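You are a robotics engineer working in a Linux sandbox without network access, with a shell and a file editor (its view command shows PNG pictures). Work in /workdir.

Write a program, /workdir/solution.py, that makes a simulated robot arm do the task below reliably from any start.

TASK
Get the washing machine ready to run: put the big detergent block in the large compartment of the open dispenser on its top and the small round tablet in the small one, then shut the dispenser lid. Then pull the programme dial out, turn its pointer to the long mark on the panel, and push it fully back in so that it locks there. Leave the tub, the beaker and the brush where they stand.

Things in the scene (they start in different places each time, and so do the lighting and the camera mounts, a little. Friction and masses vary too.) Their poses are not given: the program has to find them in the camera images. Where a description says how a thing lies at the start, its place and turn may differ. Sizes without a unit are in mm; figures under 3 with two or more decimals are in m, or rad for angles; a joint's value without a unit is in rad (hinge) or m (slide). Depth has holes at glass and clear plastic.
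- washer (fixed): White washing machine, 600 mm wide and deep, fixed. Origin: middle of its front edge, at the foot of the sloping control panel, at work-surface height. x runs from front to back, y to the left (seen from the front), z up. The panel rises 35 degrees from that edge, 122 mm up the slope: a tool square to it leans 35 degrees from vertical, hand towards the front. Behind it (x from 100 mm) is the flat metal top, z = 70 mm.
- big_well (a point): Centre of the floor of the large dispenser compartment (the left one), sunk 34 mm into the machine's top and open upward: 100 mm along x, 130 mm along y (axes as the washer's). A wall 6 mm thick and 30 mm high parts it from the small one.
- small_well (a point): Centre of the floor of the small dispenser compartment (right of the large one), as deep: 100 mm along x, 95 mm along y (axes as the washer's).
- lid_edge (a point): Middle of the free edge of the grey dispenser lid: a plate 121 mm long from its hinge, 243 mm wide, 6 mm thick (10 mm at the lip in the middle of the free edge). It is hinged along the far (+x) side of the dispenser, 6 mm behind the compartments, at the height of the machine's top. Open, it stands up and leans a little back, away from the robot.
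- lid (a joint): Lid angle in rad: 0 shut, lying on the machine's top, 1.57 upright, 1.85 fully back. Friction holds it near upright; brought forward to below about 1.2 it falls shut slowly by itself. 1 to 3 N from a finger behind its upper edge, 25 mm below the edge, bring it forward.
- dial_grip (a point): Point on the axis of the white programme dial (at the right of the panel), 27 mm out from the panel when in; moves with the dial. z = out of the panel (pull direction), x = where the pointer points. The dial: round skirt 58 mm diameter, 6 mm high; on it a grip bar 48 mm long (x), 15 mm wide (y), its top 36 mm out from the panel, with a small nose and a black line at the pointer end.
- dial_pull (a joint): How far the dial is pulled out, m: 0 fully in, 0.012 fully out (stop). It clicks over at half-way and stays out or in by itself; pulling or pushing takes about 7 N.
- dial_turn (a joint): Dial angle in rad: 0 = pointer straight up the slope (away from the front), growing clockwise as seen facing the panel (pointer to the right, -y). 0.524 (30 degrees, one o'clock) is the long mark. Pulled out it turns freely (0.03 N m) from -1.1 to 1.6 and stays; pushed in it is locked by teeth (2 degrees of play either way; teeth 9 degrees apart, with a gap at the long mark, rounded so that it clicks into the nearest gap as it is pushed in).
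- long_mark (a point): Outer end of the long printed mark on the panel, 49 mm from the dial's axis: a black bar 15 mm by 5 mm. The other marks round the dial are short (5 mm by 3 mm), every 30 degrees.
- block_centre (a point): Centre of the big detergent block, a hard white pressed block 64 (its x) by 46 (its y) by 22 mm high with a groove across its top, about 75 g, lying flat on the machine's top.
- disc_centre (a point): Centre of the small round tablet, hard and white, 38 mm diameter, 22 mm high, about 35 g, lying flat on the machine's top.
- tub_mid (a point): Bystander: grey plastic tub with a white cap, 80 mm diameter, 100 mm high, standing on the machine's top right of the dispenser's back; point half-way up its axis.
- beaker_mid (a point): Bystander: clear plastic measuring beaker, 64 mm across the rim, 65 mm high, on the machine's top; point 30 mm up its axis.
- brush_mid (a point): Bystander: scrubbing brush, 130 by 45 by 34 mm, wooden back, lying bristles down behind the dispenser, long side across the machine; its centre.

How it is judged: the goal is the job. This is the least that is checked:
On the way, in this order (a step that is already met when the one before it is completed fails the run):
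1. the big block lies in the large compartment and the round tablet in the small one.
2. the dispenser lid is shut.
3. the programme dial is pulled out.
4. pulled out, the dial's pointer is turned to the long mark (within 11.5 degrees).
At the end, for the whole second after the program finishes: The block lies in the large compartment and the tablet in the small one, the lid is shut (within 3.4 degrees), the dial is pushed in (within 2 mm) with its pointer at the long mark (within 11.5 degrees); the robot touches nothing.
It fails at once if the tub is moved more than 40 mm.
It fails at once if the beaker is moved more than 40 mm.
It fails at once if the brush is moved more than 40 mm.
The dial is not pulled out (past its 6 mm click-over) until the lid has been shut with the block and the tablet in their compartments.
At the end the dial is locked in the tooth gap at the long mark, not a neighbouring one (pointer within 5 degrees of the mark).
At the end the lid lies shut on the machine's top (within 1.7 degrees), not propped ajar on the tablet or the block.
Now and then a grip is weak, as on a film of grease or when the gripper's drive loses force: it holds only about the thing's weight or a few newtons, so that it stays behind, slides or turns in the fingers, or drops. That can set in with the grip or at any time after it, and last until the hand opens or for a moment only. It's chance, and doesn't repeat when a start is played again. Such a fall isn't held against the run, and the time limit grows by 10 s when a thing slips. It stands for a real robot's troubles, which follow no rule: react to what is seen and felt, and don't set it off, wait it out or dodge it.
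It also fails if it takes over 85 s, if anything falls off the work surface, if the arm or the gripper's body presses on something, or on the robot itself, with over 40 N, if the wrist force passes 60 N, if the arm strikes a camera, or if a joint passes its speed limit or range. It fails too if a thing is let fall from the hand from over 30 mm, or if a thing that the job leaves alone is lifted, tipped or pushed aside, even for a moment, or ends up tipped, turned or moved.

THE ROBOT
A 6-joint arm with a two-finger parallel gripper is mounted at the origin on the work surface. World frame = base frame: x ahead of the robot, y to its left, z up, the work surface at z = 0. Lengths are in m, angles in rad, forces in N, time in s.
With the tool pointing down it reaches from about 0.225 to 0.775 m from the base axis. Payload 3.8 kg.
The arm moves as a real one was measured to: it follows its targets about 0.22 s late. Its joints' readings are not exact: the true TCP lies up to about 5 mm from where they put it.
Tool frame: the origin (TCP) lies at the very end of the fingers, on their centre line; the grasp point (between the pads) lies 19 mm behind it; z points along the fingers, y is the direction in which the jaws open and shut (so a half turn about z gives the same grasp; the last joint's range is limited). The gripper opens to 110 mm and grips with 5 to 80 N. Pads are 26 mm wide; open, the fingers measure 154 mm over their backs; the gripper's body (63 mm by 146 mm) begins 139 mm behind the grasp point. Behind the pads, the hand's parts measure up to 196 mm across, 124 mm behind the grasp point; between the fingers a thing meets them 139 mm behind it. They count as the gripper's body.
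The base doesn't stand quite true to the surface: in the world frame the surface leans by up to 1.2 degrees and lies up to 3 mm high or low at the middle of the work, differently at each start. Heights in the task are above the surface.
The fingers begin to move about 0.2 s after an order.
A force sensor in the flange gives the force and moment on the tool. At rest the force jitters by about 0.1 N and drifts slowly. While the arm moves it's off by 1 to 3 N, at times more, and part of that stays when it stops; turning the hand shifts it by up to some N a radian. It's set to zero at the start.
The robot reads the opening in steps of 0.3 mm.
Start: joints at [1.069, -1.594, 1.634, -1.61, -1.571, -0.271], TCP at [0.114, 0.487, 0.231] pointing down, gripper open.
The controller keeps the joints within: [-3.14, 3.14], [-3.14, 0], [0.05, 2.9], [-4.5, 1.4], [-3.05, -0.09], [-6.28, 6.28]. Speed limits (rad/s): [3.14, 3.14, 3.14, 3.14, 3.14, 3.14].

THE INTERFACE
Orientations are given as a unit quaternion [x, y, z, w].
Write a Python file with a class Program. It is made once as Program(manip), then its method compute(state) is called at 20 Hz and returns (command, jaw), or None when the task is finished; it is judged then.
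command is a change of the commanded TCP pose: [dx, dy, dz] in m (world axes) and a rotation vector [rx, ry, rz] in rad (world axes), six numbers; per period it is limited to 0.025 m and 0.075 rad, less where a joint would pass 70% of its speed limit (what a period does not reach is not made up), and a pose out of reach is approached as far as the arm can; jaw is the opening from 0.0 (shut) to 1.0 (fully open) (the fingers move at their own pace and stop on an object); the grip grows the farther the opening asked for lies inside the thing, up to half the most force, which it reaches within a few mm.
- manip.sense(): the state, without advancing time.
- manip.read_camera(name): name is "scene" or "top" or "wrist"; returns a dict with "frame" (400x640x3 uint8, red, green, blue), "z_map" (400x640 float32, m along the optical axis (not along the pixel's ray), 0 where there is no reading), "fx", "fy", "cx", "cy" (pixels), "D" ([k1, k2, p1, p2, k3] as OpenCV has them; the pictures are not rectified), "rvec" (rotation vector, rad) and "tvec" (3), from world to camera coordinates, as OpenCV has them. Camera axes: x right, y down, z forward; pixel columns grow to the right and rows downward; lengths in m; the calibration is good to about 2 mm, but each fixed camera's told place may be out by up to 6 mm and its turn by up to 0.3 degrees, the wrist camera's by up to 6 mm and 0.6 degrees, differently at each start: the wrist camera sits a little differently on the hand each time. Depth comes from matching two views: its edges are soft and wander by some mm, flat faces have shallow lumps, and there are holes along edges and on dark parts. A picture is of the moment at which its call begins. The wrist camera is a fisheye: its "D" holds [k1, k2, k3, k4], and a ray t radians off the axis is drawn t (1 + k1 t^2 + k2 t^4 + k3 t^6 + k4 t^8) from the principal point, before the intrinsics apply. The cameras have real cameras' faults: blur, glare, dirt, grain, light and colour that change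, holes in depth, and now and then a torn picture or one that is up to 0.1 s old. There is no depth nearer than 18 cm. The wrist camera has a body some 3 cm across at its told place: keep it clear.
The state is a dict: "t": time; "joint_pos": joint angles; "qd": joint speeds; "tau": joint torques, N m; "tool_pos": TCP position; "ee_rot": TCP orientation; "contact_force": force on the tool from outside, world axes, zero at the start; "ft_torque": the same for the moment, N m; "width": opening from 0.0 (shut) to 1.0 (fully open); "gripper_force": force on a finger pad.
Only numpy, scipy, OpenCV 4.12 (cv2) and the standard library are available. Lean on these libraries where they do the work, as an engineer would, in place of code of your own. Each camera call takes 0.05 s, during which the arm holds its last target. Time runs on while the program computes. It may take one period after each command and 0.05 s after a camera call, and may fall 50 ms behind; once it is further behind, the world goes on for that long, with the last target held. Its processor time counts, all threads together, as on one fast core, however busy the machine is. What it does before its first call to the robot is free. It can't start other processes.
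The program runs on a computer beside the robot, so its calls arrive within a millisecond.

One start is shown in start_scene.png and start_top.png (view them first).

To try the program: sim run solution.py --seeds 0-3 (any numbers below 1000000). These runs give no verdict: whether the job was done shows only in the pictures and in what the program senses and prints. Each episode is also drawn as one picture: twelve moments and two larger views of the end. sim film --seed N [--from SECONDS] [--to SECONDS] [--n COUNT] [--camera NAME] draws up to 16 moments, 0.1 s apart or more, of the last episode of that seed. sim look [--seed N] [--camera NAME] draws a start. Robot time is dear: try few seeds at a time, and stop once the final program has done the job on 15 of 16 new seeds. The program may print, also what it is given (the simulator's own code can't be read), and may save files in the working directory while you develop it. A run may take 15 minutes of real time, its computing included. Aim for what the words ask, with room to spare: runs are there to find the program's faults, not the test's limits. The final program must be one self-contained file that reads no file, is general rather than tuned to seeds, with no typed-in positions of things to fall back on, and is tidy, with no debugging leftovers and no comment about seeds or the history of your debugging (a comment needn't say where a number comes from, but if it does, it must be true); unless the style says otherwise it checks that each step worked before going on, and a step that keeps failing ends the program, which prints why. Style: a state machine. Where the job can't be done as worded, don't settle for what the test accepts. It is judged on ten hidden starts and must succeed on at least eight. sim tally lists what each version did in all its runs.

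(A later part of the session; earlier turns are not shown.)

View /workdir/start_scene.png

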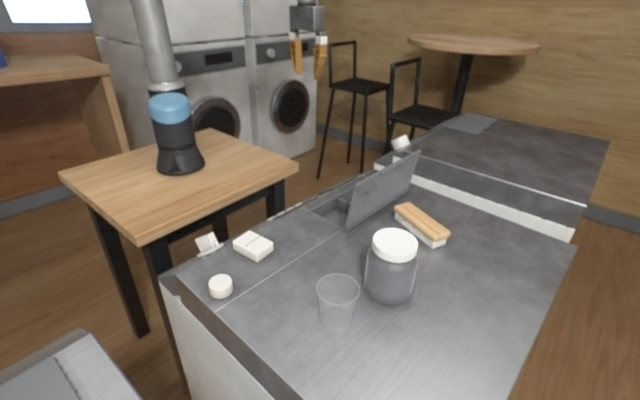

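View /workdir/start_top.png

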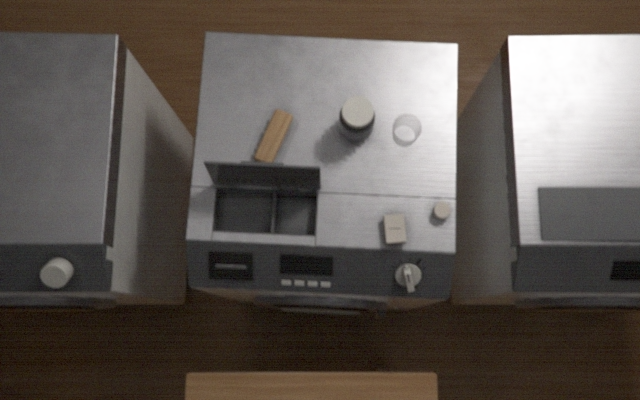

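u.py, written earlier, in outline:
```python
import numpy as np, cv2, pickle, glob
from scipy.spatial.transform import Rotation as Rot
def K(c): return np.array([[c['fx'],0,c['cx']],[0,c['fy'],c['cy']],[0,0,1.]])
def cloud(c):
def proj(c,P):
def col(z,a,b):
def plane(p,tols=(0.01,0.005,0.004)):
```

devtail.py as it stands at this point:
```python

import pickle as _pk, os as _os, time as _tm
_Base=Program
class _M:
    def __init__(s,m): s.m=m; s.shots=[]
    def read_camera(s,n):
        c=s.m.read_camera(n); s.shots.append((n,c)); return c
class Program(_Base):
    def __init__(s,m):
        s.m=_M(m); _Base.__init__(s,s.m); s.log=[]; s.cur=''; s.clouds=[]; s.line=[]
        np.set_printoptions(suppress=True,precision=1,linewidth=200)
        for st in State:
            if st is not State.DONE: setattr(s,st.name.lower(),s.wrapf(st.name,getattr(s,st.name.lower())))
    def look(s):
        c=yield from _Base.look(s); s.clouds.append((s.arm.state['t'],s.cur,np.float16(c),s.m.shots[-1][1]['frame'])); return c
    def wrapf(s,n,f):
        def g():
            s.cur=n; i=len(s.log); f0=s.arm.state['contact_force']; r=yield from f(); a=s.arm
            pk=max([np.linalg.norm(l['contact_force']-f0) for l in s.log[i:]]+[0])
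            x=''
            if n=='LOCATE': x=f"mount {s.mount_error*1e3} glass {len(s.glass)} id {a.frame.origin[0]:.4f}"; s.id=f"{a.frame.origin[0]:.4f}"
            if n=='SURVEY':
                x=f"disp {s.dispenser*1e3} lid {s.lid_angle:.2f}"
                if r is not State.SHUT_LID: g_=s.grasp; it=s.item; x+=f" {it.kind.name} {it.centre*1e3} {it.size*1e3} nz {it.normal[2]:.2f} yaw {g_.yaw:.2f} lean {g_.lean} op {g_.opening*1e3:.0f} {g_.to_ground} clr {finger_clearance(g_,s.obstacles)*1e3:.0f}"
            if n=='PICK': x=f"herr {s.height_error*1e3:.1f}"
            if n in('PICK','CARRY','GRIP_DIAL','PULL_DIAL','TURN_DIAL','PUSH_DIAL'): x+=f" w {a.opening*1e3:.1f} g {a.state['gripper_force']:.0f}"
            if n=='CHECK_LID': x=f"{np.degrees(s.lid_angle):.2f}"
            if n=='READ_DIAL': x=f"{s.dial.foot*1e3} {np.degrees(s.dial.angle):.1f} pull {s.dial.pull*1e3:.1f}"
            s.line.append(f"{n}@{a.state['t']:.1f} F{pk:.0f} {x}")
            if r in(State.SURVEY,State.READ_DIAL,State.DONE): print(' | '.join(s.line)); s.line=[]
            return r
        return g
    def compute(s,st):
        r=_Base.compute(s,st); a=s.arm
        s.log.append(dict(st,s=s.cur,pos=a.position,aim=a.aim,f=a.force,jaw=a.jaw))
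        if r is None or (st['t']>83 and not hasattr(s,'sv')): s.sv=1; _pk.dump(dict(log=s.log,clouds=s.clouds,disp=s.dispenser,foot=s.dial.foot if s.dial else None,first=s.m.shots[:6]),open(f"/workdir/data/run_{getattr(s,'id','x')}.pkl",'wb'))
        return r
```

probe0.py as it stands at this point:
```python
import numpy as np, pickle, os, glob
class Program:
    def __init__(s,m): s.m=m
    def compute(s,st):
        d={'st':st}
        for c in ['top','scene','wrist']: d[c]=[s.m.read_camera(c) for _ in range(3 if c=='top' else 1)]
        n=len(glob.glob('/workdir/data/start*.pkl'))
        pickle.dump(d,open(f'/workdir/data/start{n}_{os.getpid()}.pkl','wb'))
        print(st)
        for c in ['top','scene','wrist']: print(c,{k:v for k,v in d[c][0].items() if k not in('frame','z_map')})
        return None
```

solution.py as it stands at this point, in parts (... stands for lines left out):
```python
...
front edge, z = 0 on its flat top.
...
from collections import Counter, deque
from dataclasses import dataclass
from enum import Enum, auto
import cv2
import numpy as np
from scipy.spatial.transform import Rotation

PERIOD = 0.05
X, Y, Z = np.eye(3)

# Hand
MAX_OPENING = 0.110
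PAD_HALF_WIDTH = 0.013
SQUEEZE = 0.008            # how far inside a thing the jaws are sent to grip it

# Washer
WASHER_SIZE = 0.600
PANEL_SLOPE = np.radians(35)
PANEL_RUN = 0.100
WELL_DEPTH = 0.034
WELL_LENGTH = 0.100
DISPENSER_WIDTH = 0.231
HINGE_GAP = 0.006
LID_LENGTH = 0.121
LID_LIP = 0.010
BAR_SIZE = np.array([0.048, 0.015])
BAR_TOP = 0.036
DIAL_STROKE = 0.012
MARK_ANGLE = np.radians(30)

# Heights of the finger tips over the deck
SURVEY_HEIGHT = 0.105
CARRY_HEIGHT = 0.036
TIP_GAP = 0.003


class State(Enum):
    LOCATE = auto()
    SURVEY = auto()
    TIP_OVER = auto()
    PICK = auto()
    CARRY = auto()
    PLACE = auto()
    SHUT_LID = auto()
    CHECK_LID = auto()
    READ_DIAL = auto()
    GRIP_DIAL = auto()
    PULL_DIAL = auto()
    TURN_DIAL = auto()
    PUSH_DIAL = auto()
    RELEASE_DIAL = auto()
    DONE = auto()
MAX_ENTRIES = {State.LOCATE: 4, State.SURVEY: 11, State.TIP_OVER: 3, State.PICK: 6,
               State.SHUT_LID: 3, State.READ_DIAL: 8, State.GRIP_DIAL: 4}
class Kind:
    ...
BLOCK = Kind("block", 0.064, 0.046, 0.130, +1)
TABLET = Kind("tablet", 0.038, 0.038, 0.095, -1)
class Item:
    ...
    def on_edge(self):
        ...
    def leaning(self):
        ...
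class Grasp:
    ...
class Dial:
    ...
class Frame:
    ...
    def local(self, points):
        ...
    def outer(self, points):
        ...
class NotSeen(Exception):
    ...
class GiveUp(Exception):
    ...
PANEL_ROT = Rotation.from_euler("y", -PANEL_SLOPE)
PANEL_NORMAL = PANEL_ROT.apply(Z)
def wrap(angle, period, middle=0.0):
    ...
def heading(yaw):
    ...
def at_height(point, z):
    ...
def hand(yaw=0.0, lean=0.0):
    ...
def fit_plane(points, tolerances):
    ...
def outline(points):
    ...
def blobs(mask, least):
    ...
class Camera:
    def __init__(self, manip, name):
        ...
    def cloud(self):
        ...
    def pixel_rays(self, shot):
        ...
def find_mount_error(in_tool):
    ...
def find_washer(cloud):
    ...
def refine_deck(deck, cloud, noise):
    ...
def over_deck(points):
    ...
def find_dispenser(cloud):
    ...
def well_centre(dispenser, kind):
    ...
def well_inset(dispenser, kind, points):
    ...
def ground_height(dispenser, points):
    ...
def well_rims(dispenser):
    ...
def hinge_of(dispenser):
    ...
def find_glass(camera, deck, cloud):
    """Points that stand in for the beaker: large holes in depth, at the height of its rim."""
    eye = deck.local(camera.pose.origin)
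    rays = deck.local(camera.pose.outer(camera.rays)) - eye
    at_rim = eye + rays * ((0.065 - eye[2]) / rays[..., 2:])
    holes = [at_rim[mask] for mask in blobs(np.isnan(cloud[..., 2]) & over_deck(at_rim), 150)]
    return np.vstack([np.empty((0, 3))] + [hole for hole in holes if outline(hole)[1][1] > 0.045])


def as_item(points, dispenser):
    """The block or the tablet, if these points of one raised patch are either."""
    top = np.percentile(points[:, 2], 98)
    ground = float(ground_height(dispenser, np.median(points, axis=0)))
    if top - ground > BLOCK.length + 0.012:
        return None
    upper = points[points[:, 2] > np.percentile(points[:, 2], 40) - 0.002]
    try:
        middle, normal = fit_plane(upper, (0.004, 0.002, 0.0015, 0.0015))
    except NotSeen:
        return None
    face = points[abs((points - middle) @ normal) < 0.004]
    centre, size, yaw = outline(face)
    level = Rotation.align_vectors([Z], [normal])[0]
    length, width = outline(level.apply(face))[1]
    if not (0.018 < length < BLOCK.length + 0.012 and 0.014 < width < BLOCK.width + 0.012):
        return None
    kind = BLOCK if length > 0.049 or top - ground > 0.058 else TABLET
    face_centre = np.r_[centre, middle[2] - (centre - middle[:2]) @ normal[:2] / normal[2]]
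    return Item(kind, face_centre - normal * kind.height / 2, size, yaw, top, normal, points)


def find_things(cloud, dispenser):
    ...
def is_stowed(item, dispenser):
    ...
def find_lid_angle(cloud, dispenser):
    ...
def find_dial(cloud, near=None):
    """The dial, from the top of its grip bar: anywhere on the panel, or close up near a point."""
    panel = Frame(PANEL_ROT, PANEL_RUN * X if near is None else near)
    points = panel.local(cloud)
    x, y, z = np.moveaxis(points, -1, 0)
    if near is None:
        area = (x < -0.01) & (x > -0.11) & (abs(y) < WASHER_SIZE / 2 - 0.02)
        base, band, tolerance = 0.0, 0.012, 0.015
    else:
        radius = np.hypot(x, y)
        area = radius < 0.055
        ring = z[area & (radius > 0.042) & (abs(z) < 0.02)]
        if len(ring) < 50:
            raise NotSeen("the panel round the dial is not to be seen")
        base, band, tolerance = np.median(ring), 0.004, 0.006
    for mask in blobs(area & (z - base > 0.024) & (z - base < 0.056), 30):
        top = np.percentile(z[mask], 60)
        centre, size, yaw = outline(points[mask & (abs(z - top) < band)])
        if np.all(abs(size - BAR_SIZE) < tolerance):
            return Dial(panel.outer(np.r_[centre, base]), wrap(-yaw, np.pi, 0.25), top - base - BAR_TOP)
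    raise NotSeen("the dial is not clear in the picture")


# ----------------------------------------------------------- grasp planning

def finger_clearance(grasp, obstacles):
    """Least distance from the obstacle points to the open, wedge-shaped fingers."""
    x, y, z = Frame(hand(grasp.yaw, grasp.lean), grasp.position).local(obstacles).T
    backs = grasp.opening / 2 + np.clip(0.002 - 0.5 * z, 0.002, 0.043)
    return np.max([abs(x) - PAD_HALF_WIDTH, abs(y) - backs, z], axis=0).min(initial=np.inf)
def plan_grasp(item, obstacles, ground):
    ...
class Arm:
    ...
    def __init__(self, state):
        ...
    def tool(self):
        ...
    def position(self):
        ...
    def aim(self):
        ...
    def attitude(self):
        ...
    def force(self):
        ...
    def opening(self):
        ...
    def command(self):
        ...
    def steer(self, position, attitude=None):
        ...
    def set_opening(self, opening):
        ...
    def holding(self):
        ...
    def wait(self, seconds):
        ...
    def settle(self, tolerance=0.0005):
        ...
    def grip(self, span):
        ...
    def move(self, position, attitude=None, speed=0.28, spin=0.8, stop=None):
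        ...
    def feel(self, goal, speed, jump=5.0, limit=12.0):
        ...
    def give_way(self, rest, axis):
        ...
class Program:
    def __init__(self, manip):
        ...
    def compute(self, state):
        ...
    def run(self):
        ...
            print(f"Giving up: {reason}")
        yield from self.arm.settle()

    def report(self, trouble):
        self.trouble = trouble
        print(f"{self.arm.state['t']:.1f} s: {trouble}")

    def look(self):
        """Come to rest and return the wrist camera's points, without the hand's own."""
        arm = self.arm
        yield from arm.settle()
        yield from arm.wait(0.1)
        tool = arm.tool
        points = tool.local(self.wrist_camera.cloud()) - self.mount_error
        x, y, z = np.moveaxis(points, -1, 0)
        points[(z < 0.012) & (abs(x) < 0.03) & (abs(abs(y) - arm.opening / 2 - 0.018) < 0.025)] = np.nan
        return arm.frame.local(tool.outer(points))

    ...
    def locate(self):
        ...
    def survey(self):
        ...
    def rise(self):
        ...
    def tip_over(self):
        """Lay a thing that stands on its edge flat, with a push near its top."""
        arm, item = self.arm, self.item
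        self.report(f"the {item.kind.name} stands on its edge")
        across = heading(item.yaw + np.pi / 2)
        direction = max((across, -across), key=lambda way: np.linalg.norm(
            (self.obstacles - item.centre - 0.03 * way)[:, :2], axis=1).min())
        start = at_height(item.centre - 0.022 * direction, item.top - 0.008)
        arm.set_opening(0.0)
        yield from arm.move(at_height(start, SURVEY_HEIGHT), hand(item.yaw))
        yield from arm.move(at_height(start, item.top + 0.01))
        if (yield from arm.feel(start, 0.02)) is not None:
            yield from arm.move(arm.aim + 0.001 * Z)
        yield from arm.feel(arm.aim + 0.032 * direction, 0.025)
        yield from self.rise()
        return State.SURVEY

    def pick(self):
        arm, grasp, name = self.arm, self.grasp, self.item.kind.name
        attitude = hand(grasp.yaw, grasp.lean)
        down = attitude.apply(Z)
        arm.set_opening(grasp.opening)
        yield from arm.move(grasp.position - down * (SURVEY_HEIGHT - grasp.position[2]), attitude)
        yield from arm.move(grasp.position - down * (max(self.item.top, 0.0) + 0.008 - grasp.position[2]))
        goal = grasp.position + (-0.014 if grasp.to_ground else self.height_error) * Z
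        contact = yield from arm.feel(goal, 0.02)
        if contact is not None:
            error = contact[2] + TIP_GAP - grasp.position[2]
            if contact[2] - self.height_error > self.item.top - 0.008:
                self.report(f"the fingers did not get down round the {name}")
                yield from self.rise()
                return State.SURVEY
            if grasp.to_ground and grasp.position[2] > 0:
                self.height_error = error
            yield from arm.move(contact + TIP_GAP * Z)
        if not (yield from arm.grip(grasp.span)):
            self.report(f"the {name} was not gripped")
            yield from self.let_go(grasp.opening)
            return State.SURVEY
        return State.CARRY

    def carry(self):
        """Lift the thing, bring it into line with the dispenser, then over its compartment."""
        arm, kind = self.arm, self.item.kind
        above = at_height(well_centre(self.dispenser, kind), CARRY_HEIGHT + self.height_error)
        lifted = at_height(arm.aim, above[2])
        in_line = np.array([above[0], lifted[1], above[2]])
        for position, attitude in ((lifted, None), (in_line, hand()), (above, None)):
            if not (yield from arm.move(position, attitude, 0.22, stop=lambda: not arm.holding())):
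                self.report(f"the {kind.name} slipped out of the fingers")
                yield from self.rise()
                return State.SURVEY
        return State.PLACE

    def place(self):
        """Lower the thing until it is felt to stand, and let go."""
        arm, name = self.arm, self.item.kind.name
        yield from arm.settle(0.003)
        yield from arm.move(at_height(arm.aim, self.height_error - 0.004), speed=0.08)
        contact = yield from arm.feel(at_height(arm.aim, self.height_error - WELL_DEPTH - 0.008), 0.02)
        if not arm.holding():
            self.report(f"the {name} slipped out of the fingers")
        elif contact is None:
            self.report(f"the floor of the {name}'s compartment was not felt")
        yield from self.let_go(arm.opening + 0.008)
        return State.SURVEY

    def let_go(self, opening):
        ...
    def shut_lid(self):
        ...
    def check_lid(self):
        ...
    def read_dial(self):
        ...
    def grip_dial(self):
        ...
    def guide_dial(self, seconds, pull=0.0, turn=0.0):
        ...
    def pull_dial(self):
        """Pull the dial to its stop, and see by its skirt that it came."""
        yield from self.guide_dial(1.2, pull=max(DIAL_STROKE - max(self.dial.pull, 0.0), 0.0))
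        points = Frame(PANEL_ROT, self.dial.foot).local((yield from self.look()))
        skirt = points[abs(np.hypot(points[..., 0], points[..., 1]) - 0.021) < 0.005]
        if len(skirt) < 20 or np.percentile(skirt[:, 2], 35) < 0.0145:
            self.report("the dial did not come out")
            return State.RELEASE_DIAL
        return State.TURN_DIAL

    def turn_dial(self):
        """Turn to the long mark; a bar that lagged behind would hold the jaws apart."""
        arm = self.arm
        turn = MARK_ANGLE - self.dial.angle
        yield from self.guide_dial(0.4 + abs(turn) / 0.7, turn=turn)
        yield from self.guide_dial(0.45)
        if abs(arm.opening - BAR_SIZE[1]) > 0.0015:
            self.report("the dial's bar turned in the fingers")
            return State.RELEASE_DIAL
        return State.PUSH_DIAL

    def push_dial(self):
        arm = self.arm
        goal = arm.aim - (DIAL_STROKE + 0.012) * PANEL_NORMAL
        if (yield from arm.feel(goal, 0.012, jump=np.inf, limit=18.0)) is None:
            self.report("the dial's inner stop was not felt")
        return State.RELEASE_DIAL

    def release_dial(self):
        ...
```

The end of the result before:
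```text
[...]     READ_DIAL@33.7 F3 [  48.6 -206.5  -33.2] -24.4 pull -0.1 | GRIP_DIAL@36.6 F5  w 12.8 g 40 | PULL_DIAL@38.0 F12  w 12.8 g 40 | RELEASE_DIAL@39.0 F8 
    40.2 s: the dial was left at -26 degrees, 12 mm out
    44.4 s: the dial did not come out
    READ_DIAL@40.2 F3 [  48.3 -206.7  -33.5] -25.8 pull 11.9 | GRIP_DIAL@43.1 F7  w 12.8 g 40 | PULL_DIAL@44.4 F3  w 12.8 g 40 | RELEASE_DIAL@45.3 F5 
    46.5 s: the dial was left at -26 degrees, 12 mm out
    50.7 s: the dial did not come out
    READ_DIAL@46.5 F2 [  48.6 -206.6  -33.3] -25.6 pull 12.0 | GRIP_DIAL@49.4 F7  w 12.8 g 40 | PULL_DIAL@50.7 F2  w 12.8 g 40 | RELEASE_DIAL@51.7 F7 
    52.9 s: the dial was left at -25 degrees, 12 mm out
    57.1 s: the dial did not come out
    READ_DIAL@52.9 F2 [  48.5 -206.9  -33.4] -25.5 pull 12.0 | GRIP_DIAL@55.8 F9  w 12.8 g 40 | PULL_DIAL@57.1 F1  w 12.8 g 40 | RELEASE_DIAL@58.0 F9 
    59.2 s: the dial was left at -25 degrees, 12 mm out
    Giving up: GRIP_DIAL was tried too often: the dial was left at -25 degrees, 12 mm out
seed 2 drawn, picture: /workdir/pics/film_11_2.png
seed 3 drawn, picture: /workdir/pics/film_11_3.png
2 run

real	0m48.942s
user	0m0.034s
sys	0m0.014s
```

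```bash
cd /workdir; cat > a.py <<'E'
from u import *
import solution as S
np.set_printoptions(suppress=True,precision=1,linewidth=200)
rows=[]
for f in ['0.4037','0.4283']:
  d=pickle.load(open(f'data/run_{f}.pkl','rb'))
  t,n,c,im=[c for c in d['clouds'] if c[1]=='PULL_DIAL'][0]
  p=S.Frame(S.PANEL_ROT,d['foot']).local(c.astype(float))
  sk=p[abs(np.hypot(p[...,0],p[...,1])-0.021)<0.005]; print(len(sk),np.percentile(sk[:,2],[10,35,50,90])*1e3 if len(sk) else '')
  rows.append(cv2.resize(np.hstack([im[160:280,240:400,::-1],col(p[160:280,240:400,2],-0.005,0.06)]),None,fx=4,fy=4,interpolation=0))
  if f=='0.4037':
    for l in d['log']:
      if 6.0<l['t']<7.5 or 12.2<l['t']<13.1: print(round(l['t'],2),l['s'],round(l['pos'][2]*1e3,1),round(l['aim'][2]*1e3,1),l['f'],round(l['width']*110,1),round(l['gripper_force'],1))
      if 36.3<l['t']<38.8: print(round(l['t'],2),l['s'],S.PANEL_ROT.inv().apply(l['pos']-d['foot'])*1e3,S.PANEL_ROT.inv().apply(l['f']),round(l['width']*110,1),round(l['gripper_force'],1))
cv2.imwrite('m.png',np.vstack(rows))
E
python3 a.py
```

View /workdir/m.png

```bash
cd /workdir; sim film --seed 2 --from 26.5 --to 32.3 --n 12
```

```text
0 
6.05 PICK 13.3 8.0 [-3.9 -0.7  0.5] 63.9 0.0
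6.1 PICK 12.3 7.0 [-3.1 -0.6 -0. ] 63.9 0.0
6.15 PICK 11.3 6.0 [-2.9 -0.8  0.3] 63.9 0.0
6.2 PICK 10.3 5.0 [-2.4 -1.2  0.2] 63.9 0.0
6.25 PICK 9.3 4.0 [-2.4 -1.8  0.1] 63.9 0.0
6.3 PICK 8.3 3.0 [-2.1 -2.5 -0.2] 63.9 0.0
6.35 PICK 7.3 2.0 [-3.1 -1.4  0.1] 63.9 0.0
6.4 PICK 6.3 1.0 [-3.5 -1.3  0.3] 63.9 0.0
6.45 PICK 5.3 -0.0 [-3.9 -1.2  0.5] 63.9 0.0
6.5 PICK 4.3 -1.0 [-4.2 -1.8 -0.2] 63.9 0.0
6.55 PICK 3.3 -2.0 [-3.2 -1.5  0.2] 63.9 0.0
6.6 PICK 2.3 -3.0 [-4.  -1.5  0. ] 63.9 0.0
6.65 PICK 1.3 -4.0 [-3.5 -0.9  0.8] 63.9 0.5
6.7 PICK 0.6 1.6 [-5.3  0.2 10.7] 63.9 5.5
6.75 PICK 0.1 2.6 [-8.2  2.7 19.8] 63.9 9.9
6.8 PICK 0.0 3.6 [-9.4  3.2 22.1] 63.9 11.4
6.85 PICK 0.4 3.6 [-7.6  1.8 14.6] 63.9 7.1
6.9 PICK 0.9 3.6 [-5.6  0.5  6. ] 63.9 3.0
6.95 PICK 1.4 3.6 [-3.6 -0.6  0.6] 63.9 0.3
7.0 PICK 1.9 3.6 [-3.2 -1.4  0.3] 63.9 0.0
7.05 PICK 2.4 3.6 [-3.5 -1.5  0.2] 63.9 0.0
7.1 PICK 2.8 3.6 [-3.9 -1.5 -0.1] 55.0 0.0
7.15 PICK 3.0 3.6 [-2.2  1.2 -0.4] 44.0 22.9
7.2 PICK 3.2 3.6 [-3.9 -1.1 -0.6] 43.7 40.0
7.25 PICK 3.3 3.6 [-4.3 -1.  -0.9] 43.7 40.0
7.3 PICK 3.4 3.6 [-3.9 -1.  -0.7] 43.7 40.0
7.35 PICK 3.4 3.6 [-4.  -0.7 -0.8] 43.7 40.0
7.4 PICK 3.4 3.6 [-4.1 -0.8 -0.7] 43.7 40.0
7.45 PICK 3.4 3.6 [-4.  -0.7 -0.9] 43.7 40.0
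12.25 PLACE -25.2 -30.4 [-2.2 -1.5 -0.7] 43.7 40.0
12.3 PLACE -26.2 -31.4 [-2.  -1.4 -0.3] 43.7 40.0
12.35 PLACE -27.2 -32.4 [-1.8 -1.8 -0.3] 43.7 40.0
12.4 PLACE -28.2 -33.4 [-2.4 -1.5 -0.2] 43.7 40.0
12.45 PLACE -29.2 -34.4 [-2.4 -1.4 -0.5] 43.7 40.0
12.5 PLACE -30.2 -35.4 [-2.  -2.3 -1.2] 43.7 40.0
12.55 PLACE -31.2 -30.2 [-5.7 -0.6 10.9] 43.7 40.0
12.6 PLACE -31.5 -30.2 [-12.7  -2.   23.7] 43.7 40.0
12.65 PLACE -31.5 -30.2 [-12.7  -1.9  23.4] 43.7 40.0
12.7 PLACE -31.3 -30.2 [-6.5 -2.3 10.2] 43.7 40.0
12.75 PLACE -31.2 -30.2 [-2.  -1.8  0.8] 43.7 40.0
12.8 PLACE -31.2 -30.2 [-2.9 -1.6 -0.9] 43.7 40.0
12.85 PLACE -30.9 -30.2 [-3.5 -1.8  0.9] 48.6 0.0
12.9 PLACE -30.7 -30.2 [-3.1 -1.7  0.2] 50.7 0.0
12.95 PLACE -30.5 -30.2 [-2.6 -2.2  0.3] 51.3 0.0
13.0 PLACE -30.4 -30.2 [-2.6 -2.   0.1] 51.6 0.0
13.05 PLACE -30.3 -28.0 [-2.5 -1.5 -0.1] 51.6 0.0
36.35 GRIP_DIAL [-0.1  0.1 14.3] [-2.4 -1.5  2.1] 40.0 0.0
36.4 GRIP_DIAL [-0.1  0.1 14. ] [-3.  -1.6  2. ] 40.0 0.0
36.45 GRIP_DIAL [-0.1  0.1 13.9] [-2.7 -1.7  2.4] 40.0 0.0
36.5 GRIP_DIAL [-0.1  0.1 13.8] [-2.4 -1.5  2.1] 40.0 0.0
36.55 GRIP_DIAL [-0.1  0.1 13.7] [-2.3 -1.9  2.1] 30.9 0.0
36.6 GRIP_DIAL [-0.1  0.1 13.6] [-2.4 -2.1  1.9] 16.5 0.0
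36.65 GRIP_DIAL [-0.4  0.6 13.4] [-4.5  3.9 10.5] 12.8 40.0
36.7 GRIP_DIAL [-0.4  0.6 13.4] [-4.5  4.3 10.5] 12.8 40.0
36.75 GRIP_DIAL [-0.4  0.6 13.4] [-4.6  4.4 10.5] 12.8 40.0
36.8 GRIP_DIAL [-0.4  0.6 13.4] [-4.8  4.6 10.6] 12.8 40.0
36.85 GRIP_DIAL [-0.4  0.6 13.4] [-4.7  4.8 10.9] 12.8 40.0
36.9 GRIP_DIAL [-0.4  0.6 13.4] [-5.   4.8 11. ] 12.8 40.0
36.95 PULL_DIAL [-0.4  0.6 13.4] [-4.9  4.7 11.2] 12.8 40.0
37.0 PULL_DIAL [-0.4  0.5 13.4] [-4.8  5.  10.9] 12.8 40.0
37.05 PULL_DIAL [-0.4  0.6 13.4] [-4.7  4.8 10.9] 12.8 40.0
37.1 PULL_DIAL [-0.4  0.6 13.5] [-4.5  4.   9.6] 12.8 40.0
37.15 PULL_DIAL [-0.4  0.5 13.5] [-4.2  3.1  6.2] 12.8 40.0
37.2 PULL_DIAL [-0.4  0.6 13.6] [-3.3  1.2  1.1] 12.8 40.0
37.25 PULL_DIAL [-0.5  0.6 13.7] [-2.1 -0.4 -6.1] 12.8 40.0
37.3 PULL_DIAL [-0.5  0.7 13.9] [-1.8 -1.2 -6.1] 12.8 40.0
37.35 PULL_DIAL [-0.5  0.7 14.2] [-1.7 -0.6 -5.8] 12.8 40.0
37.4 PULL_DIAL [-0.5  0.7 14.6] [-1.8 -0.4 -5.9] 12.8 40.0
37.45 PULL_DIAL [-0.5  0.7 15.1] [-2.1 -0.5 -5.7] 12.8 40.0
37.5 PULL_DIAL [-0.5  0.7 15.7] [-1.9 -1.4 -5.5] 12.8 40.0
37.55 PULL_DIAL [-0.5  0.7 16.3] [-2.2 -0.6 -4. ] 12.8 40.0
37.6 PULL_DIAL [-0.5  0.6 16.9] [-1.4 -1.2 -3.9] 12.8 40.0
37.65 PULL_DIAL [-0.5  0.6 17.6] [-1.9 -0.6 -3.3] 12.8 40.0
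37.7 PULL_DIAL [-0.5  0.6 18.4] [-2.3 -0.4 -2.2] 12.8 40.0
37.75 PULL_DIAL [-0.5  0.6 19.1] [-2.4  0.4 -1.7] 12.8 40.0
37.8 PULL_DIAL [-0.5  0.6 19.9] [-2.5  0.6  0.2] 12.8 40.0
37.85 PULL_DIAL [-0.5  0.6 20.6] [-2.3  0.7  1.1] 12.8 40.0
37.9 PULL_DIAL [-0.5  0.6 21.4] [-3.1  1.6  3.1] 12.8 40.0
37.95 PULL_DIAL [-0.5  0.6 22. ] [-4.   1.6  3.6] 12.8 40.0
38.0 PULL_DIAL [-0.5  0.6 22.7] [-4.1  2.3  4.4] 12.8 40.0
38.05 PULL_DIAL [-0.5  0.6 23.3] [-4.   2.5  3.8] 12.8 40.0
38.1 PULL_DIAL [-0.5  0.6 23.8] [-4.5  1.7  4.3] 12.8 40.0
38.15 PULL_DIAL [-0.5  0.6 24.2] [-4.4  2.4  5.1] 12.8 40.0
38.2 PULL_DIAL [-0.5  0.6 24.6] [-5.1  2.7  4.9] 12.8 40.0
38.25 PULL_DIAL [-0.5  0.6 24.9] [-4.4  2.6  6.2] 12.8 40.0
38.3 PULL_DIAL [-0.5  0.6 25. ] [-4.9  2.6  5.8] 12.8 40.0
38.35 PULL_DIAL [-0.5  0.6 25.2] [-4.6  2.8  6. ] 12.8 40.0
38.4 PULL_DIAL [-0.4  0.6 25.3] [-4.5  2.6  6.1] 12.8 40.0
38.45 PULL_DIAL [-0.4  0.5 25.3] [-4.6  2.3  6.3] 12.8 40.0
38.5 RELEASE_DIAL [-0.4  0.5 25.4] [-4.7  2.4  6.4] 12.8 40.0
38.7 RELEASE_DIAL [-0.4  0.5 25.4] [-4.7  2.5  6.5] 12.8 40.0
38.75 RELEASE_DIAL [-0.4  0.5 25.4] [-4.5  2.5  6.2] 12.8 40.0
0
```

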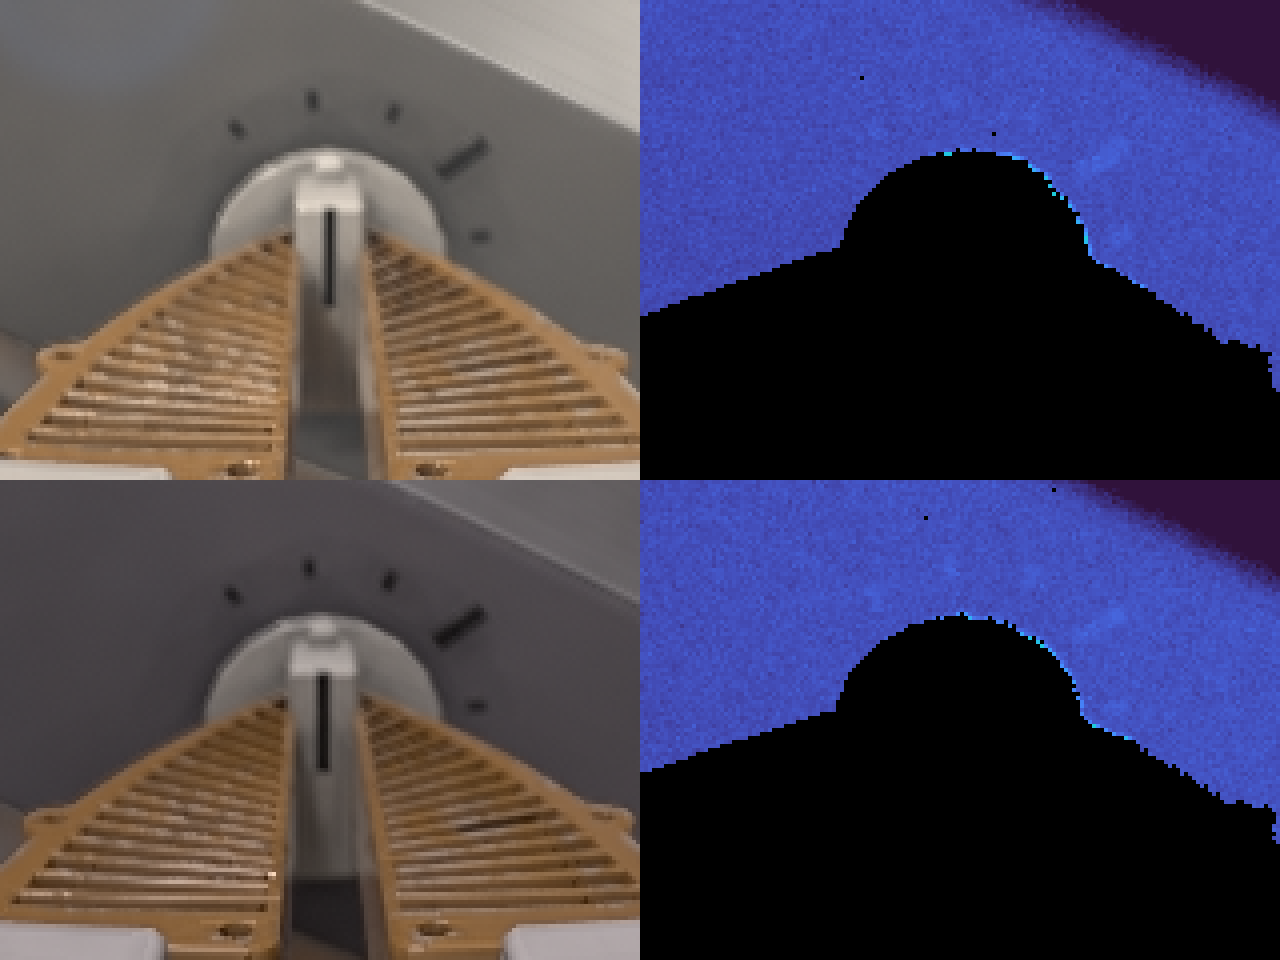

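```text
picture: /workdir/pics/part_0_2.png
```

```bash
cd /workdir; python3 - <<'E'
s=open('solution.py').read()
def R(a,b):
    global s
    assert s.count(a)==1,a
    s=s.replace(a,b)
R('''    def look(self):
        """Come to rest and return the wrist camera's points, without the hand's own."""''','''    def look(self, hide_fingers=True):
        """Come to rest and return the wrist camera's points."""''')
R('''        x, y, z = np.moveaxis(points, -1, 0)
        points[(z < 0.012) & (abs(x) < 0.03) & (abs(abs(y) - arm.opening / 2 - 0.018) < 0.025)] = np.nan
''','''        if hide_fingers:
            points[(points[..., 2] < 0.012) & (abs(points[..., 0]) < 0.03)
                   & (abs(points[..., 1]) < 0.1)] = np.nan
''')
R('''        points = Frame(PANEL_ROT, self.dial.foot).local((yield from self.look()))
        skirt = points[abs(np.hypot(points[..., 0], points[..., 1]) - 0.021) < 0.005]
        if len(skirt) < 20 or np.percentile(skirt[:, 2], 35) < 0.0145:
''','''        if not skirt_is_out((yield from self.look(hide_fingers=False)), self.dial):
''')
R('''# ----------------------------------------------------------- grasp planning''','''def skirt_is_out(cloud, dial):
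    """Whether the held dial's skirt, where it shows beside the pointer, stands off the panel."""
    points = Frame(PANEL_ROT * Rotation.from_euler("z", -dial.angle), dial.foot).local(cloud)
    x, y, z = np.moveaxis(points, -1, 0)
    skirt = z[(x > PAD_HALF_WIDTH + 0.002) & (abs(y) > BAR_SIZE[1] / 2 + 0.002) & (np.hypot(x, y) < 0.027)]
    return len(skirt) > 10 and np.median(skirt) > SKIRT_HEIGHT + 0.75 * DIAL_STROKE


# ----------------------------------------------------------- grasp planning''')
R("BAR_TOP = 0.036\n","BAR_TOP = 0.036\nSKIRT_HEIGHT = 0.006\n")
R("if abs(arm.opening - BAR_SIZE[1]) > 0.0015:","if not arm.holding() or arm.opening > BAR_SIZE[1] + 0.001:")
R("arm.feel(goal, 0.02)","arm.feel(goal, TOUCH_SPEED)")
R("WELL_DEPTH - 0.008), 0.02)","WELL_DEPTH - 0.008), TOUCH_SPEED)")
R("arm.feel(start, 0.02)","arm.feel(start, TOUCH_SPEED)")
R("to grip it\n","to grip it\nTOUCH_SPEED = 0.014\n")
a=s.index('    holes = [at_rim'); b=s.index('\n\ndef as_item')
s=s[:a]+'''    rims = []
    for mask in blobs(np.isnan(cloud[..., 2]) & over_deck(at_rim), 150):
        centre, radius = cv2.minEnclosingCircle(np.float32(at_rim[mask][:, :2]))
        if abs(radius - BEAKER_RADIUS) < 0.01:
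            rims += [at_height(centre, BEAKER_HEIGHT) + radius * heading(yaw)
                     for yaw in np.linspace(0, 2 * np.pi, 60)]
    return np.reshape(rims, (-1, 3))
'''+s[b:]
R("(0.065 - eye[2])","(BEAKER_HEIGHT - eye[2])")
R('"""Points that stand in for the beaker: large holes in depth, at the height of its rim."""','"""Points round the rim of the beaker, which shows as a hole in depth of its own size."""')
R("MARK_ANGLE = np.radians(30)\n","MARK_ANGLE = np.radians(30)\n\n# Beaker\nBEAKER_RADIUS = 0.032\nBEAKER_HEIGHT = 0.065\n")
open('solution.py','w').write(s)
t=open('devtail.py').read().replace("def look(s):","def look(s,**k):").replace("_Base.look(s)","_Base.look(s,**k)"); open('devtail.py','w').write(t)
E
cat > a.py <<'E'
from u import *
import solution as S
class M:
    def __init__(s,d): s.d=d; s.i=0
    def read_camera(s,n): s.i+=1; return s.d[n][s.i%len(s.d[n])]
for f in sorted(glob.glob('data/start*')):
    cam=S.Camera(M(pickle.load(open(f,'rb'))),'top'); c=cam.cloud(); deck=S.refine_deck(S.find_washer(c),c,0.004); g=S.find_glass(cam,deck,c)
    print(len(g),g.mean(0).round(3),S.find_dial(deck.local(c)))
E
python3 a.py; cat solution.py devtail.py > dev.py; time sim run dev.py --seeds 4-7
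```

View /workdir/pics/part_0_2.png

```text
60 [ 0.3   -0.202  0.065] Dial(foot=array([ 0.04587133, -0.19862357, -0.0379013 ]), angle=np.float64(-0.46598814305424163), pull=np.float64(-0.00159038189006689))
60 [ 0.324 -0.217  0.065] Dial(foot=array([ 0.05022183, -0.20137702, -0.03485505]), angle=np.float64(-0.46383541007658957), pull=np.float64(-0.002805185036046841))
120 [ 0.364 -0.202  0.065] Dial(foot=array([ 0.04581444, -0.20636114, -0.03794114]), angle=np.float64(-0.7688200521907325), pull=np.float64(-0.0017592726567434158))
60 [ 0.344 -0.236  0.065] Dial(foot=array([ 0.04798576, -0.21092013, -0.03642076]), angle=np.float64(-0.5410864894753313), pull=np.float64(-0.001523718024291347))
60 [ 0.3   -0.238  0.065] Dial(foot=array([ 0.04680365, -0.19995975, -0.03724848]), angle=np.float64(-0.258078485703118), pull=np.float64(-0.002301538418522743))
60 [ 0.345 -0.21   0.065] Dial(foot=array([ 0.04989015, -0.20544082, -0.03508729]), angle=np.float64(-0.06895474171427818), pull=np.float64(-0.003865413243738909))
seed 4: ran (47.75 s)
  peaks (forces smoothed over 0.04 s; joint_speed as a share of its limit): {'wrist_N': 35.2, 'joint_speed': 0.54}
  printed:
    LOCATE@0.1 F0 mount [-0.4 -0.7  0. ] glass 60 id 0.3940
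    SURVEY@2.9 F7 disp [173.2 130.    0. ] lid 1.69 block [184.  -74.2  10.7] [62.3 45.3] nz 1.00 yaw 0.75 lean 0.0 op 64 True clr 31 | PICK@7.8 F17 herr 4.0 w 43.7 g 40 | CARRY@10.2 F5  w 43.7 g 40 | PLACE@14.7 F20 
    SURVEY@16.1 F3 disp [173.2 130.    0. ] lid 1.69 tablet [ 190.1 -171.4   10.7] [35.2 34.1] nz 1.00 yaw 0.00 lean 0.0 op 56 True clr 107 | PICK@20.8 F14 herr 4.6 w 34.8 g 40 | CARRY@22.4 F2  w 34.8 g 40 | PLACE@26.9 F21 
    SURVEY@28.1 F3 disp [173.2 130.    0. ] lid 1.69 | SHUT_LID@32.6 F4  | CHECK_LID@33.9 F3 -0.08
    READ_DIAL@35.7 F4 [  51.  -198.   -33.6] -34.4 pull -0.1 | GRIP_DIAL@38.8 F6  w 12.8 g 40 | PULL_DIAL@40.2 F14  w 12.8 g 40 | TURN_DIAL@42.9 F9  w 12.8 g 40 | PUSH_DIAL@44.2 F22  w 12.8 g 40 | RELEASE_DIAL@45.0 F35 
    READ_DIAL@46.3 F3 [  51.1 -197.7  -33.5] 29.5 pull -0.3
    Done: the washing machine is ready.
seed 5: ran (46.28 s, 0.13 s of it while the program computed)
  peaks (forces smoothed over 0.04 s; joint_speed as a share of its limit): {'wrist_N': 35.87, 'joint_speed': 0.51}
  printed:
    LOCATE@0.1 F0 mount [-3.1 -2.   0. ] glass 60 id 0.4238
    SURVEY@3.1 F7 disp [173.2 127.2   0. ] lid 1.70 block [ 197.4 -179.3   10.8] [62.2 47.2] nz 1.00 yaw 0.19 lean 0.0 op 64 True clr 19 | PICK@8.0 F18 herr 2.2 w 43.7 g 40 | CARRY@10.2 F3  w 43.7 g 40 | PLACE@14.6 F20 
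    SURVEY@16.0 F4 disp [173.2 127.2   0. ] lid 1.70 tablet [199.3 -98.3  10.9] [35.4 35.4] nz 1.00 yaw 0.00 lean 0.0 op 56 True clr 31 | PICK@20.7 F16 herr 2.1 w 34.8 g 40 | CARRY@22.1 F2  w 34.8 g 40 | PLACE@26.5 F20 
    SURVEY@27.8 F3 disp [173.2 127.2   0. ] lid 1.70 | SHUT_LID@32.3 F5  | CHECK_LID@33.6 F3 -0.06
    READ_DIAL@35.4 F6 [  51.7 -201.   -33.6] -7.3 pull -0.2 | GRIP_DIAL@37.9 F7  w 12.8 g 40 | PULL_DIAL@39.4 F14  w 12.8 g 40 | TURN_DIAL@41.3 F14  w 12.8 g 40 | PUSH_DIAL@42.6 F23  w 12.8 g 40 | RELEASE_DIAL@43.5 F37 
    READ_DIAL@44.8 F3 [  51.6 -201.3  -33.6] 30.3 pull -0.1
    Done: the washing machine is ready.
seed 6: ran (50.1 s)
  peaks (forces smoothed over 0.04 s; joint_speed as a share of its limit): {'wrist_N': 33.46, 'joint_speed': 0.48}
  printed:
    LOCATE@0.1 F0 mount [ 2.1 -1.9  0. ] glass 120 id 0.4148
    SURVEY@3.1 F8 disp [173.4 133.3   0. ] lid 1.75 block [219.1 -67.7  10.8] [63.8 45.8] nz 1.00 yaw 1.22 lean 0.0 op 82 True clr 46 | PICK@9.2 F21 herr -3.2 w 61.4 g 40 | CARRY@12.2 F8  w 61.4 g 40 | PLACE@16.6 F19 
    SURVEY@18.1 F3 disp [173.4 133.3   0. ] lid 1.75 tablet [ 202.4 -260.4   10.8] [34.  33.8] nz 1.00 yaw 0.00 lean 0.0 op 56 True clr 16 | PICK@23.4 F12 herr -1.6 w 34.8 g 40 | CARRY@25.6 F3  w 34.8 g 40 | PLACE@30.1 F22 
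    SURVEY@31.3 F2 disp [173.4 133.3   0. ] lid 1.75 | SHUT_LID@35.9 F4  | CHECK_LID@37.2 F3 -0.02
    READ_DIAL@39.0 F4 [  47.1 -195.   -34. ] -13.5 pull -0.1 | GRIP_DIAL@41.6 F4  w 12.8 g 40 | PULL_DIAL@43.1 F13  w 12.8 g 40 | TURN_DIAL@45.2 F12  w 12.8 g 40 | PUSH_DIAL@46.5 F22  w 12.8 g 40 | RELEASE_DIAL@47.4 F35 
    READ_DIAL@48.6 F4 [  47.3 -195.1  -33.8] 28.8 pull -0.1
    Done: the washing machine is ready.
seed 7: ran (49.5 s)
  peaks (forces smoothed over 0.04 s; joint_speed as a share of its limit): {'wrist_N': 35.92, 'joint_speed': 0.5}
  printed:
    LOCATE@0.1 F0 mount [1.9 1.  0. ] glass 120 id 0.4145
    SURVEY@3.2 F5 disp [173.6 127.3   0. ] lid 1.68 block [ 176.9 -116.3   10.8] [63.5 45.6] nz 1.00 yaw -0.70 lean 0.0 op 64 True clr 51 | PICK@8.4 F21 herr -0.7 w 43.7 g 40 | CARRY@10.9 F4  w 43.7 g 40 | PLACE@15.3 F23 
    SURVEY@16.8 F4 disp [173.6 127.3   0. ] lid 1.68 tablet [ 216.8 -197.5   10.8] [36.5 35.2] nz 1.00 yaw 0.00 lean 0.0 op 56 True clr 25 | PICK@21.9 F18 herr -0.1 w 34.8 g 40 | CARRY@23.7 F2  w 34.8 g 40 | PLACE@28.1 F19 
    SURVEY@29.4 F4 disp [173.6 127.3   0. ] lid 1.68 | SHUT_LID@33.8 F4  | CHECK_LID@35.1 F3 -0.00
    READ_DIAL@36.9 F5 [  48.8 -200.3  -34.7] -42.8 pull -0.1 | GRIP_DIAL@40.1 F11  w 12.8 g 40 | PULL_DIAL@41.8 F18  w 12.8 g 40 | TURN_DIAL@44.6 F13  w 12.8 g 40 | PUSH_DIAL@45.9 F24  w 12.8 g 40 | RELEASE_DIAL@46.8 F38 
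    READ_DIAL@48.0 F3 [  48.7 -200.7  -34.8] 30.1 pull -0.1
    Done: the washing machine is ready.
seed 4 drawn, picture: /workdir/pics/film_15_4.png
seed 5 drawn, picture: /workdir/pics/film_15_5.png
seed 6 drawn, picture: /workdir/pics/film_15_6.png
seed 7 drawn, picture: /workdir/pics/film_15_7.png
4 run

real	0m48.623s
user	0m0.020s
sys	0m0.008s
```

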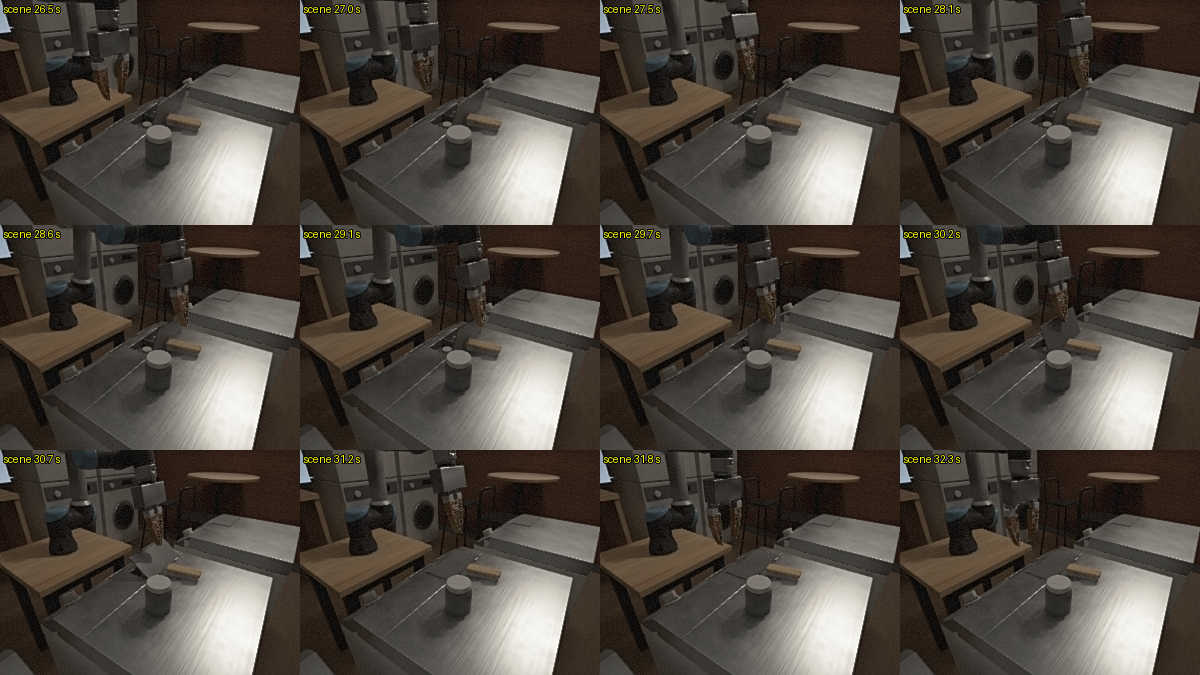

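```bash
cd /workdir; cat > ed.py <<'E'
def edit(pairs,f='solution.py'):
    s=open(f).read()
    for a,b in pairs:
        assert s.count(a)==1,a
        s=s.replace(a,b)
    open(f,'w').write(s)
E
python3 - <<'E'
from ed import edit
edit([("arm.feel(goal, 0.012, jump=np.inf, limit=18.0)","arm.feel(goal, 0.008, jump=np.inf, limit=13.0)"),
("((lifted, None), (in_line, hand()), (above, None))","((lifted, None), (in_line, None), (in_line, hand()), (above, None))")])
E
cat > a.py <<'E'
from u import *
import solution as S
o=[]
for f in ['0.4148','0.4145']:
    d=pickle.load(open(f'data/run_{f}.pkl','rb'))
    class M:
        i=2
        def read_camera(s,n): s.i+=1; return d['first'][s.i][1]
    cam=S.Camera(M(),'top'); c=cam.cloud(); deck=S.refine_deck(S.find_washer(c),c,0.004); g=S.find_glass(cam,deck,c)
    print(g.reshape(-1,60,3).mean(1))
E
python3 a.py
cat > droptail.py <<'E'

_Dev=Program
CASES={'0.3940':('block',0.075),'0.4238':('block',0.100),'0.4148':('block',0.028),'0.4145':('tablet',0.018),'0.4037':('block',0.128),'0.4283':('tablet',0.008)}
class Program(_Dev):
    over=None; did=False
    def carry(s):
        k,y=CASES[s.id]; a=s.arm
        if s.did or s.item.kind.name!=k: return (yield from _Base.carry(s))
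        s.did=True; z=CARRY_HEIGHT+s.height_error-0.012
        yield from a.move(at_height(a.aim,z+0.012)); yield from a.move(np.array([0.173,a.aim[1],z+0.012]),hand()); yield from a.move(np.array([0.173,y,z+0.012])); yield from a.move(np.array([0.173,y,z])); yield from a.settle()
        a.set_opening(a.opening+0.006); yield from a.wait(0.6); yield from s.rise(); return State.SURVEY
    def shut_lid(s):
        yield
        return State.DONE
E
cat solution.py devtail.py droptail.py > drop.py; time sim run drop.py --seeds 2-7
```

```text
[[ 0.29909757 -0.23445994  0.065     ]
 [ 0.13546298 -0.28544104  0.065     ]]
[[ 0.2870537  -0.23976366  0.065     ]
 [ 0.53720539  0.25753787  0.065     ]]
seed 2: ran (26.95 s)
  peaks (forces smoothed over 0.04 s; joint_speed as a share of its limit): {'wrist_N': 20.43, 'joint_speed': 0.38}
  printed:
    LOCATE@0.1 F0 mount [ 5.6 -1.6  0. ] glass 60 id 0.4037
    SURVEY@3.2 F4 disp [173.2 132.2   0. ] lid 1.75 block [ 155.9 -170.9   10.8] [64.  46.3] nz 1.00 yaw -0.31 lean 0.0 op 64 True clr 15 | PICK@8.1 F18 herr 0.7 w 43.7 g 40 | CARRY@11.5 F3  w 49.8 g 0
    SURVEY@12.8 F3 disp [173.2 132.2   0. ] lid 1.75 tablet [ 164.9 -253.5   10.9] [36.5 35.1] nz 1.00 yaw 0.00 lean 0.0 op 56 True clr 90 | PICK@17.9 F17 herr 0.7 w 34.8 g 40 | CARRY@19.9 F2  w 34.8 g 40 | PLACE@24.2 F23 
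    SURVEY@25.4 F3 disp [173.2 132.2   0. ] lid 1.75 | SHUT_LID@25.6 F0 
    Done: the washing machine is ready.
seed 3: ran (27.1 s)
  peaks (forces smoothed over 0.04 s; joint_speed as a share of its limit): {'wrist_N': 20.53, 'joint_speed': 0.35}
  printed:
    LOCATE@0.1 F0 mount [ 1.4 -0.5  0. ] glass 60 id 0.4283
    SURVEY@3.1 F4 disp [173. 121.   0.] lid 1.66 block [ 187.  -123.2   10.9] [63.4 46.5] nz 1.00 yaw 0.21 lean 0.0 op 64 True clr 56 | PICK@8.1 F17 herr -0.7 w 43.7 g 40 | CARRY@10.2 F3  w 43.7 g 40 | PLACE@14.8 F23 
    SURVEY@16.1 F3 disp [173. 121.   0.] lid 1.66 tablet [ 167.3 -269.4   11. ] [35.6 34.5] nz 1.00 yaw 0.00 lean 0.0 op 56 True clr 89 | PICK@21.4 F14 herr 0.6 w 34.8 g 40 | CARRY@24.4 F2  w 41.0 g 0
    SURVEY@25.6 F4 disp [173. 121.   0.] lid 1.66 | SHUT_LID@25.8 F0 
    Done: the washing machine is ready.
seed 4: stopped at 21.12 s: the force at the wrist passed 60 N (21.12 s, 0.05 s of it while the program computed)
  peaks (forces smoothed over 0.04 s; joint_speed as a share of its limit): {'wrist_N': 65.83, 'joint_speed': 0.4}
  printed:
    LOCATE@0.1 F0 mount [-0.4 -0.7  0. ] glass 60 id 0.3940
    SURVEY@3.0 F7 disp [173.2 130.    0. ] lid 1.69 block [184.  -74.4  10.7] [62.4 45.3] nz 1.00 yaw 0.75 lean 0.0 op 64 True clr 31 | PICK@7.8 F18 herr 4.0 w 43.7 g 40 | CARRY@11.3 F5  w 49.8 g 0
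    18.5 s: the block slipped out of the fingers
    SURVEY@12.6 F3 disp [173.2 130.    0. ] lid 1.69 block [170.9  82.  -23.2] [63.1 44.5] nz 1.00 yaw -0.01 lean 0.0 op 64 True clr -12 | PICK@18.0 F22 herr 4.0 w 49.8 g 40 | CARRY@18.8 F39  w 37.9 g 0
seed 5: stopped at 19.91 s: the force at the wrist passed 60 N (19.91 s, 0.06 s of it while the program computed)
  peaks (forces smoothed over 0.04 s; joint_speed as a share of its limit): {'wrist_N': 72.16, 'joint_speed': 0.43}
  printed:
    LOCATE@0.1 F0 mount [-3.1 -2.   0. ] glass 60 id 0.4238
    SURVEY@3.1 F7 disp [173.2 127.2   0. ] lid 1.70 block [ 197.4 -179.3   10.8] [62.2 47.2] nz 1.00 yaw 0.19 lean 0.0 op 64 True clr 19 | PICK@8.0 F18 herr 2.2 w 43.7 g 40 | CARRY@11.1 F3  w 49.8 g 0
    12.4 s: the block stands on its edge
    SURVEY@12.4 F3 disp [173.2 127.2   0. ] lid 1.70 block [161.3  68.1   0.7] [61.3 21.9] nz 1.00 yaw -0.48 lean 0.0 op 58 False clr 5 | TIP_OVER@17.6 F3 
seed 6: ran (40.9 s)
  peaks (forces smoothed over 0.04 s; joint_speed as a share of its limit): {'wrist_N': 20.21, 'joint_speed': 0.38}
  printed:
    LOCATE@0.1 F0 mount [ 2.1 -1.9  0. ] glass 120 id 0.4148
    SURVEY@3.1 F8 disp [173.4 133.3   0. ] lid 1.75 block [219.1 -67.7  10.8] [63.8 45.8] nz 1.00 yaw 1.22 lean 0.0 op 82 True clr 46 | PICK@9.2 F21 herr -3.2 w 61.4 g 40 | CARRY@13.1 F9  w 67.5 g 0
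    SURVEY@14.3 F3 disp [173.4 133.3   0. ] lid 1.75 block [169.8  66.2 -23.2] [63.8 45.4] nz 1.00 yaw 0.38 lean 0.0 op 53 False clr 4 | PICK@19.2 F3 herr -3.2 w 43.4 g 40 | CARRY@20.8 F5  w 43.4 g 40 | PLACE@24.6 F22 
    SURVEY@26.1 F4 disp [173.4 133.3   0. ] lid 1.75 tablet [ 202.3 -258.8   10.8] [34.1 33. ] nz 1.00 yaw 0.00 lean 0.0 op 56 True clr 16 | PICK@31.5 F16 herr -1.9 w 34.8 g 40 | CARRY@33.6 F2  w 34.8 g 40 | PLACE@38.1 F22 
    SURVEY@39.4 F2 disp [173.4 133.3   0. ] lid 1.75 | SHUT_LID@39.6 F0 
    Done: the washing machine is ready.
seed 7: ran (27.75 s)
  peaks (forces smoothed over 0.04 s; joint_speed as a share of its limit): {'wrist_N': 19.96, 'joint_speed': 0.37}
  printed:
    LOCATE@0.1 F0 mount [1.9 1.  0. ] glass 120 id 0.4145
    SURVEY@3.2 F5 disp [173.6 127.3   0. ] lid 1.68 block [ 176.9 -116.3   10.8] [63.5 45.6] nz 1.00 yaw -0.70 lean 0.0 op 64 True clr 51 | PICK@8.4 F21 herr -0.7 w 43.7 g 40 | CARRY@11.1 F5  w 43.7 g 40 | PLACE@15.4 F21 
    SURVEY@16.9 F4 disp [173.6 127.3   0. ] lid 1.68 tablet [ 216.5 -196.3   10.8] [35.9 35.2] nz 1.00 yaw 0.00 lean 0.0 op 56 True clr 26 | PICK@21.9 F18 herr -0.1 w 34.8 g 40 | CARRY@25.1 F3  w 41.0 g 0
    SURVEY@26.2 F4 disp [173.6 127.3   0. ] lid 1.68 | SHUT_LID@26.4 F0 
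    Done: the washing machine is ready.
seed 2 drawn, picture: /workdir/pics/film_21_2.png
seed 3 drawn, picture: /workdir/pics/film_21_3.png
seed 4 drawn, picture: /workdir/pics/film_21_4.png
seed 5 drawn, picture: /workdir/pics/film_21_5.png
seed 6 drawn, picture: /workdir/pics/film_21_6.png
seed 7 drawn, picture: /workdir/pics/film_21_7.png
6 run

real	0m50.647s
user	0m0.028s
sys	0m0.002s
```

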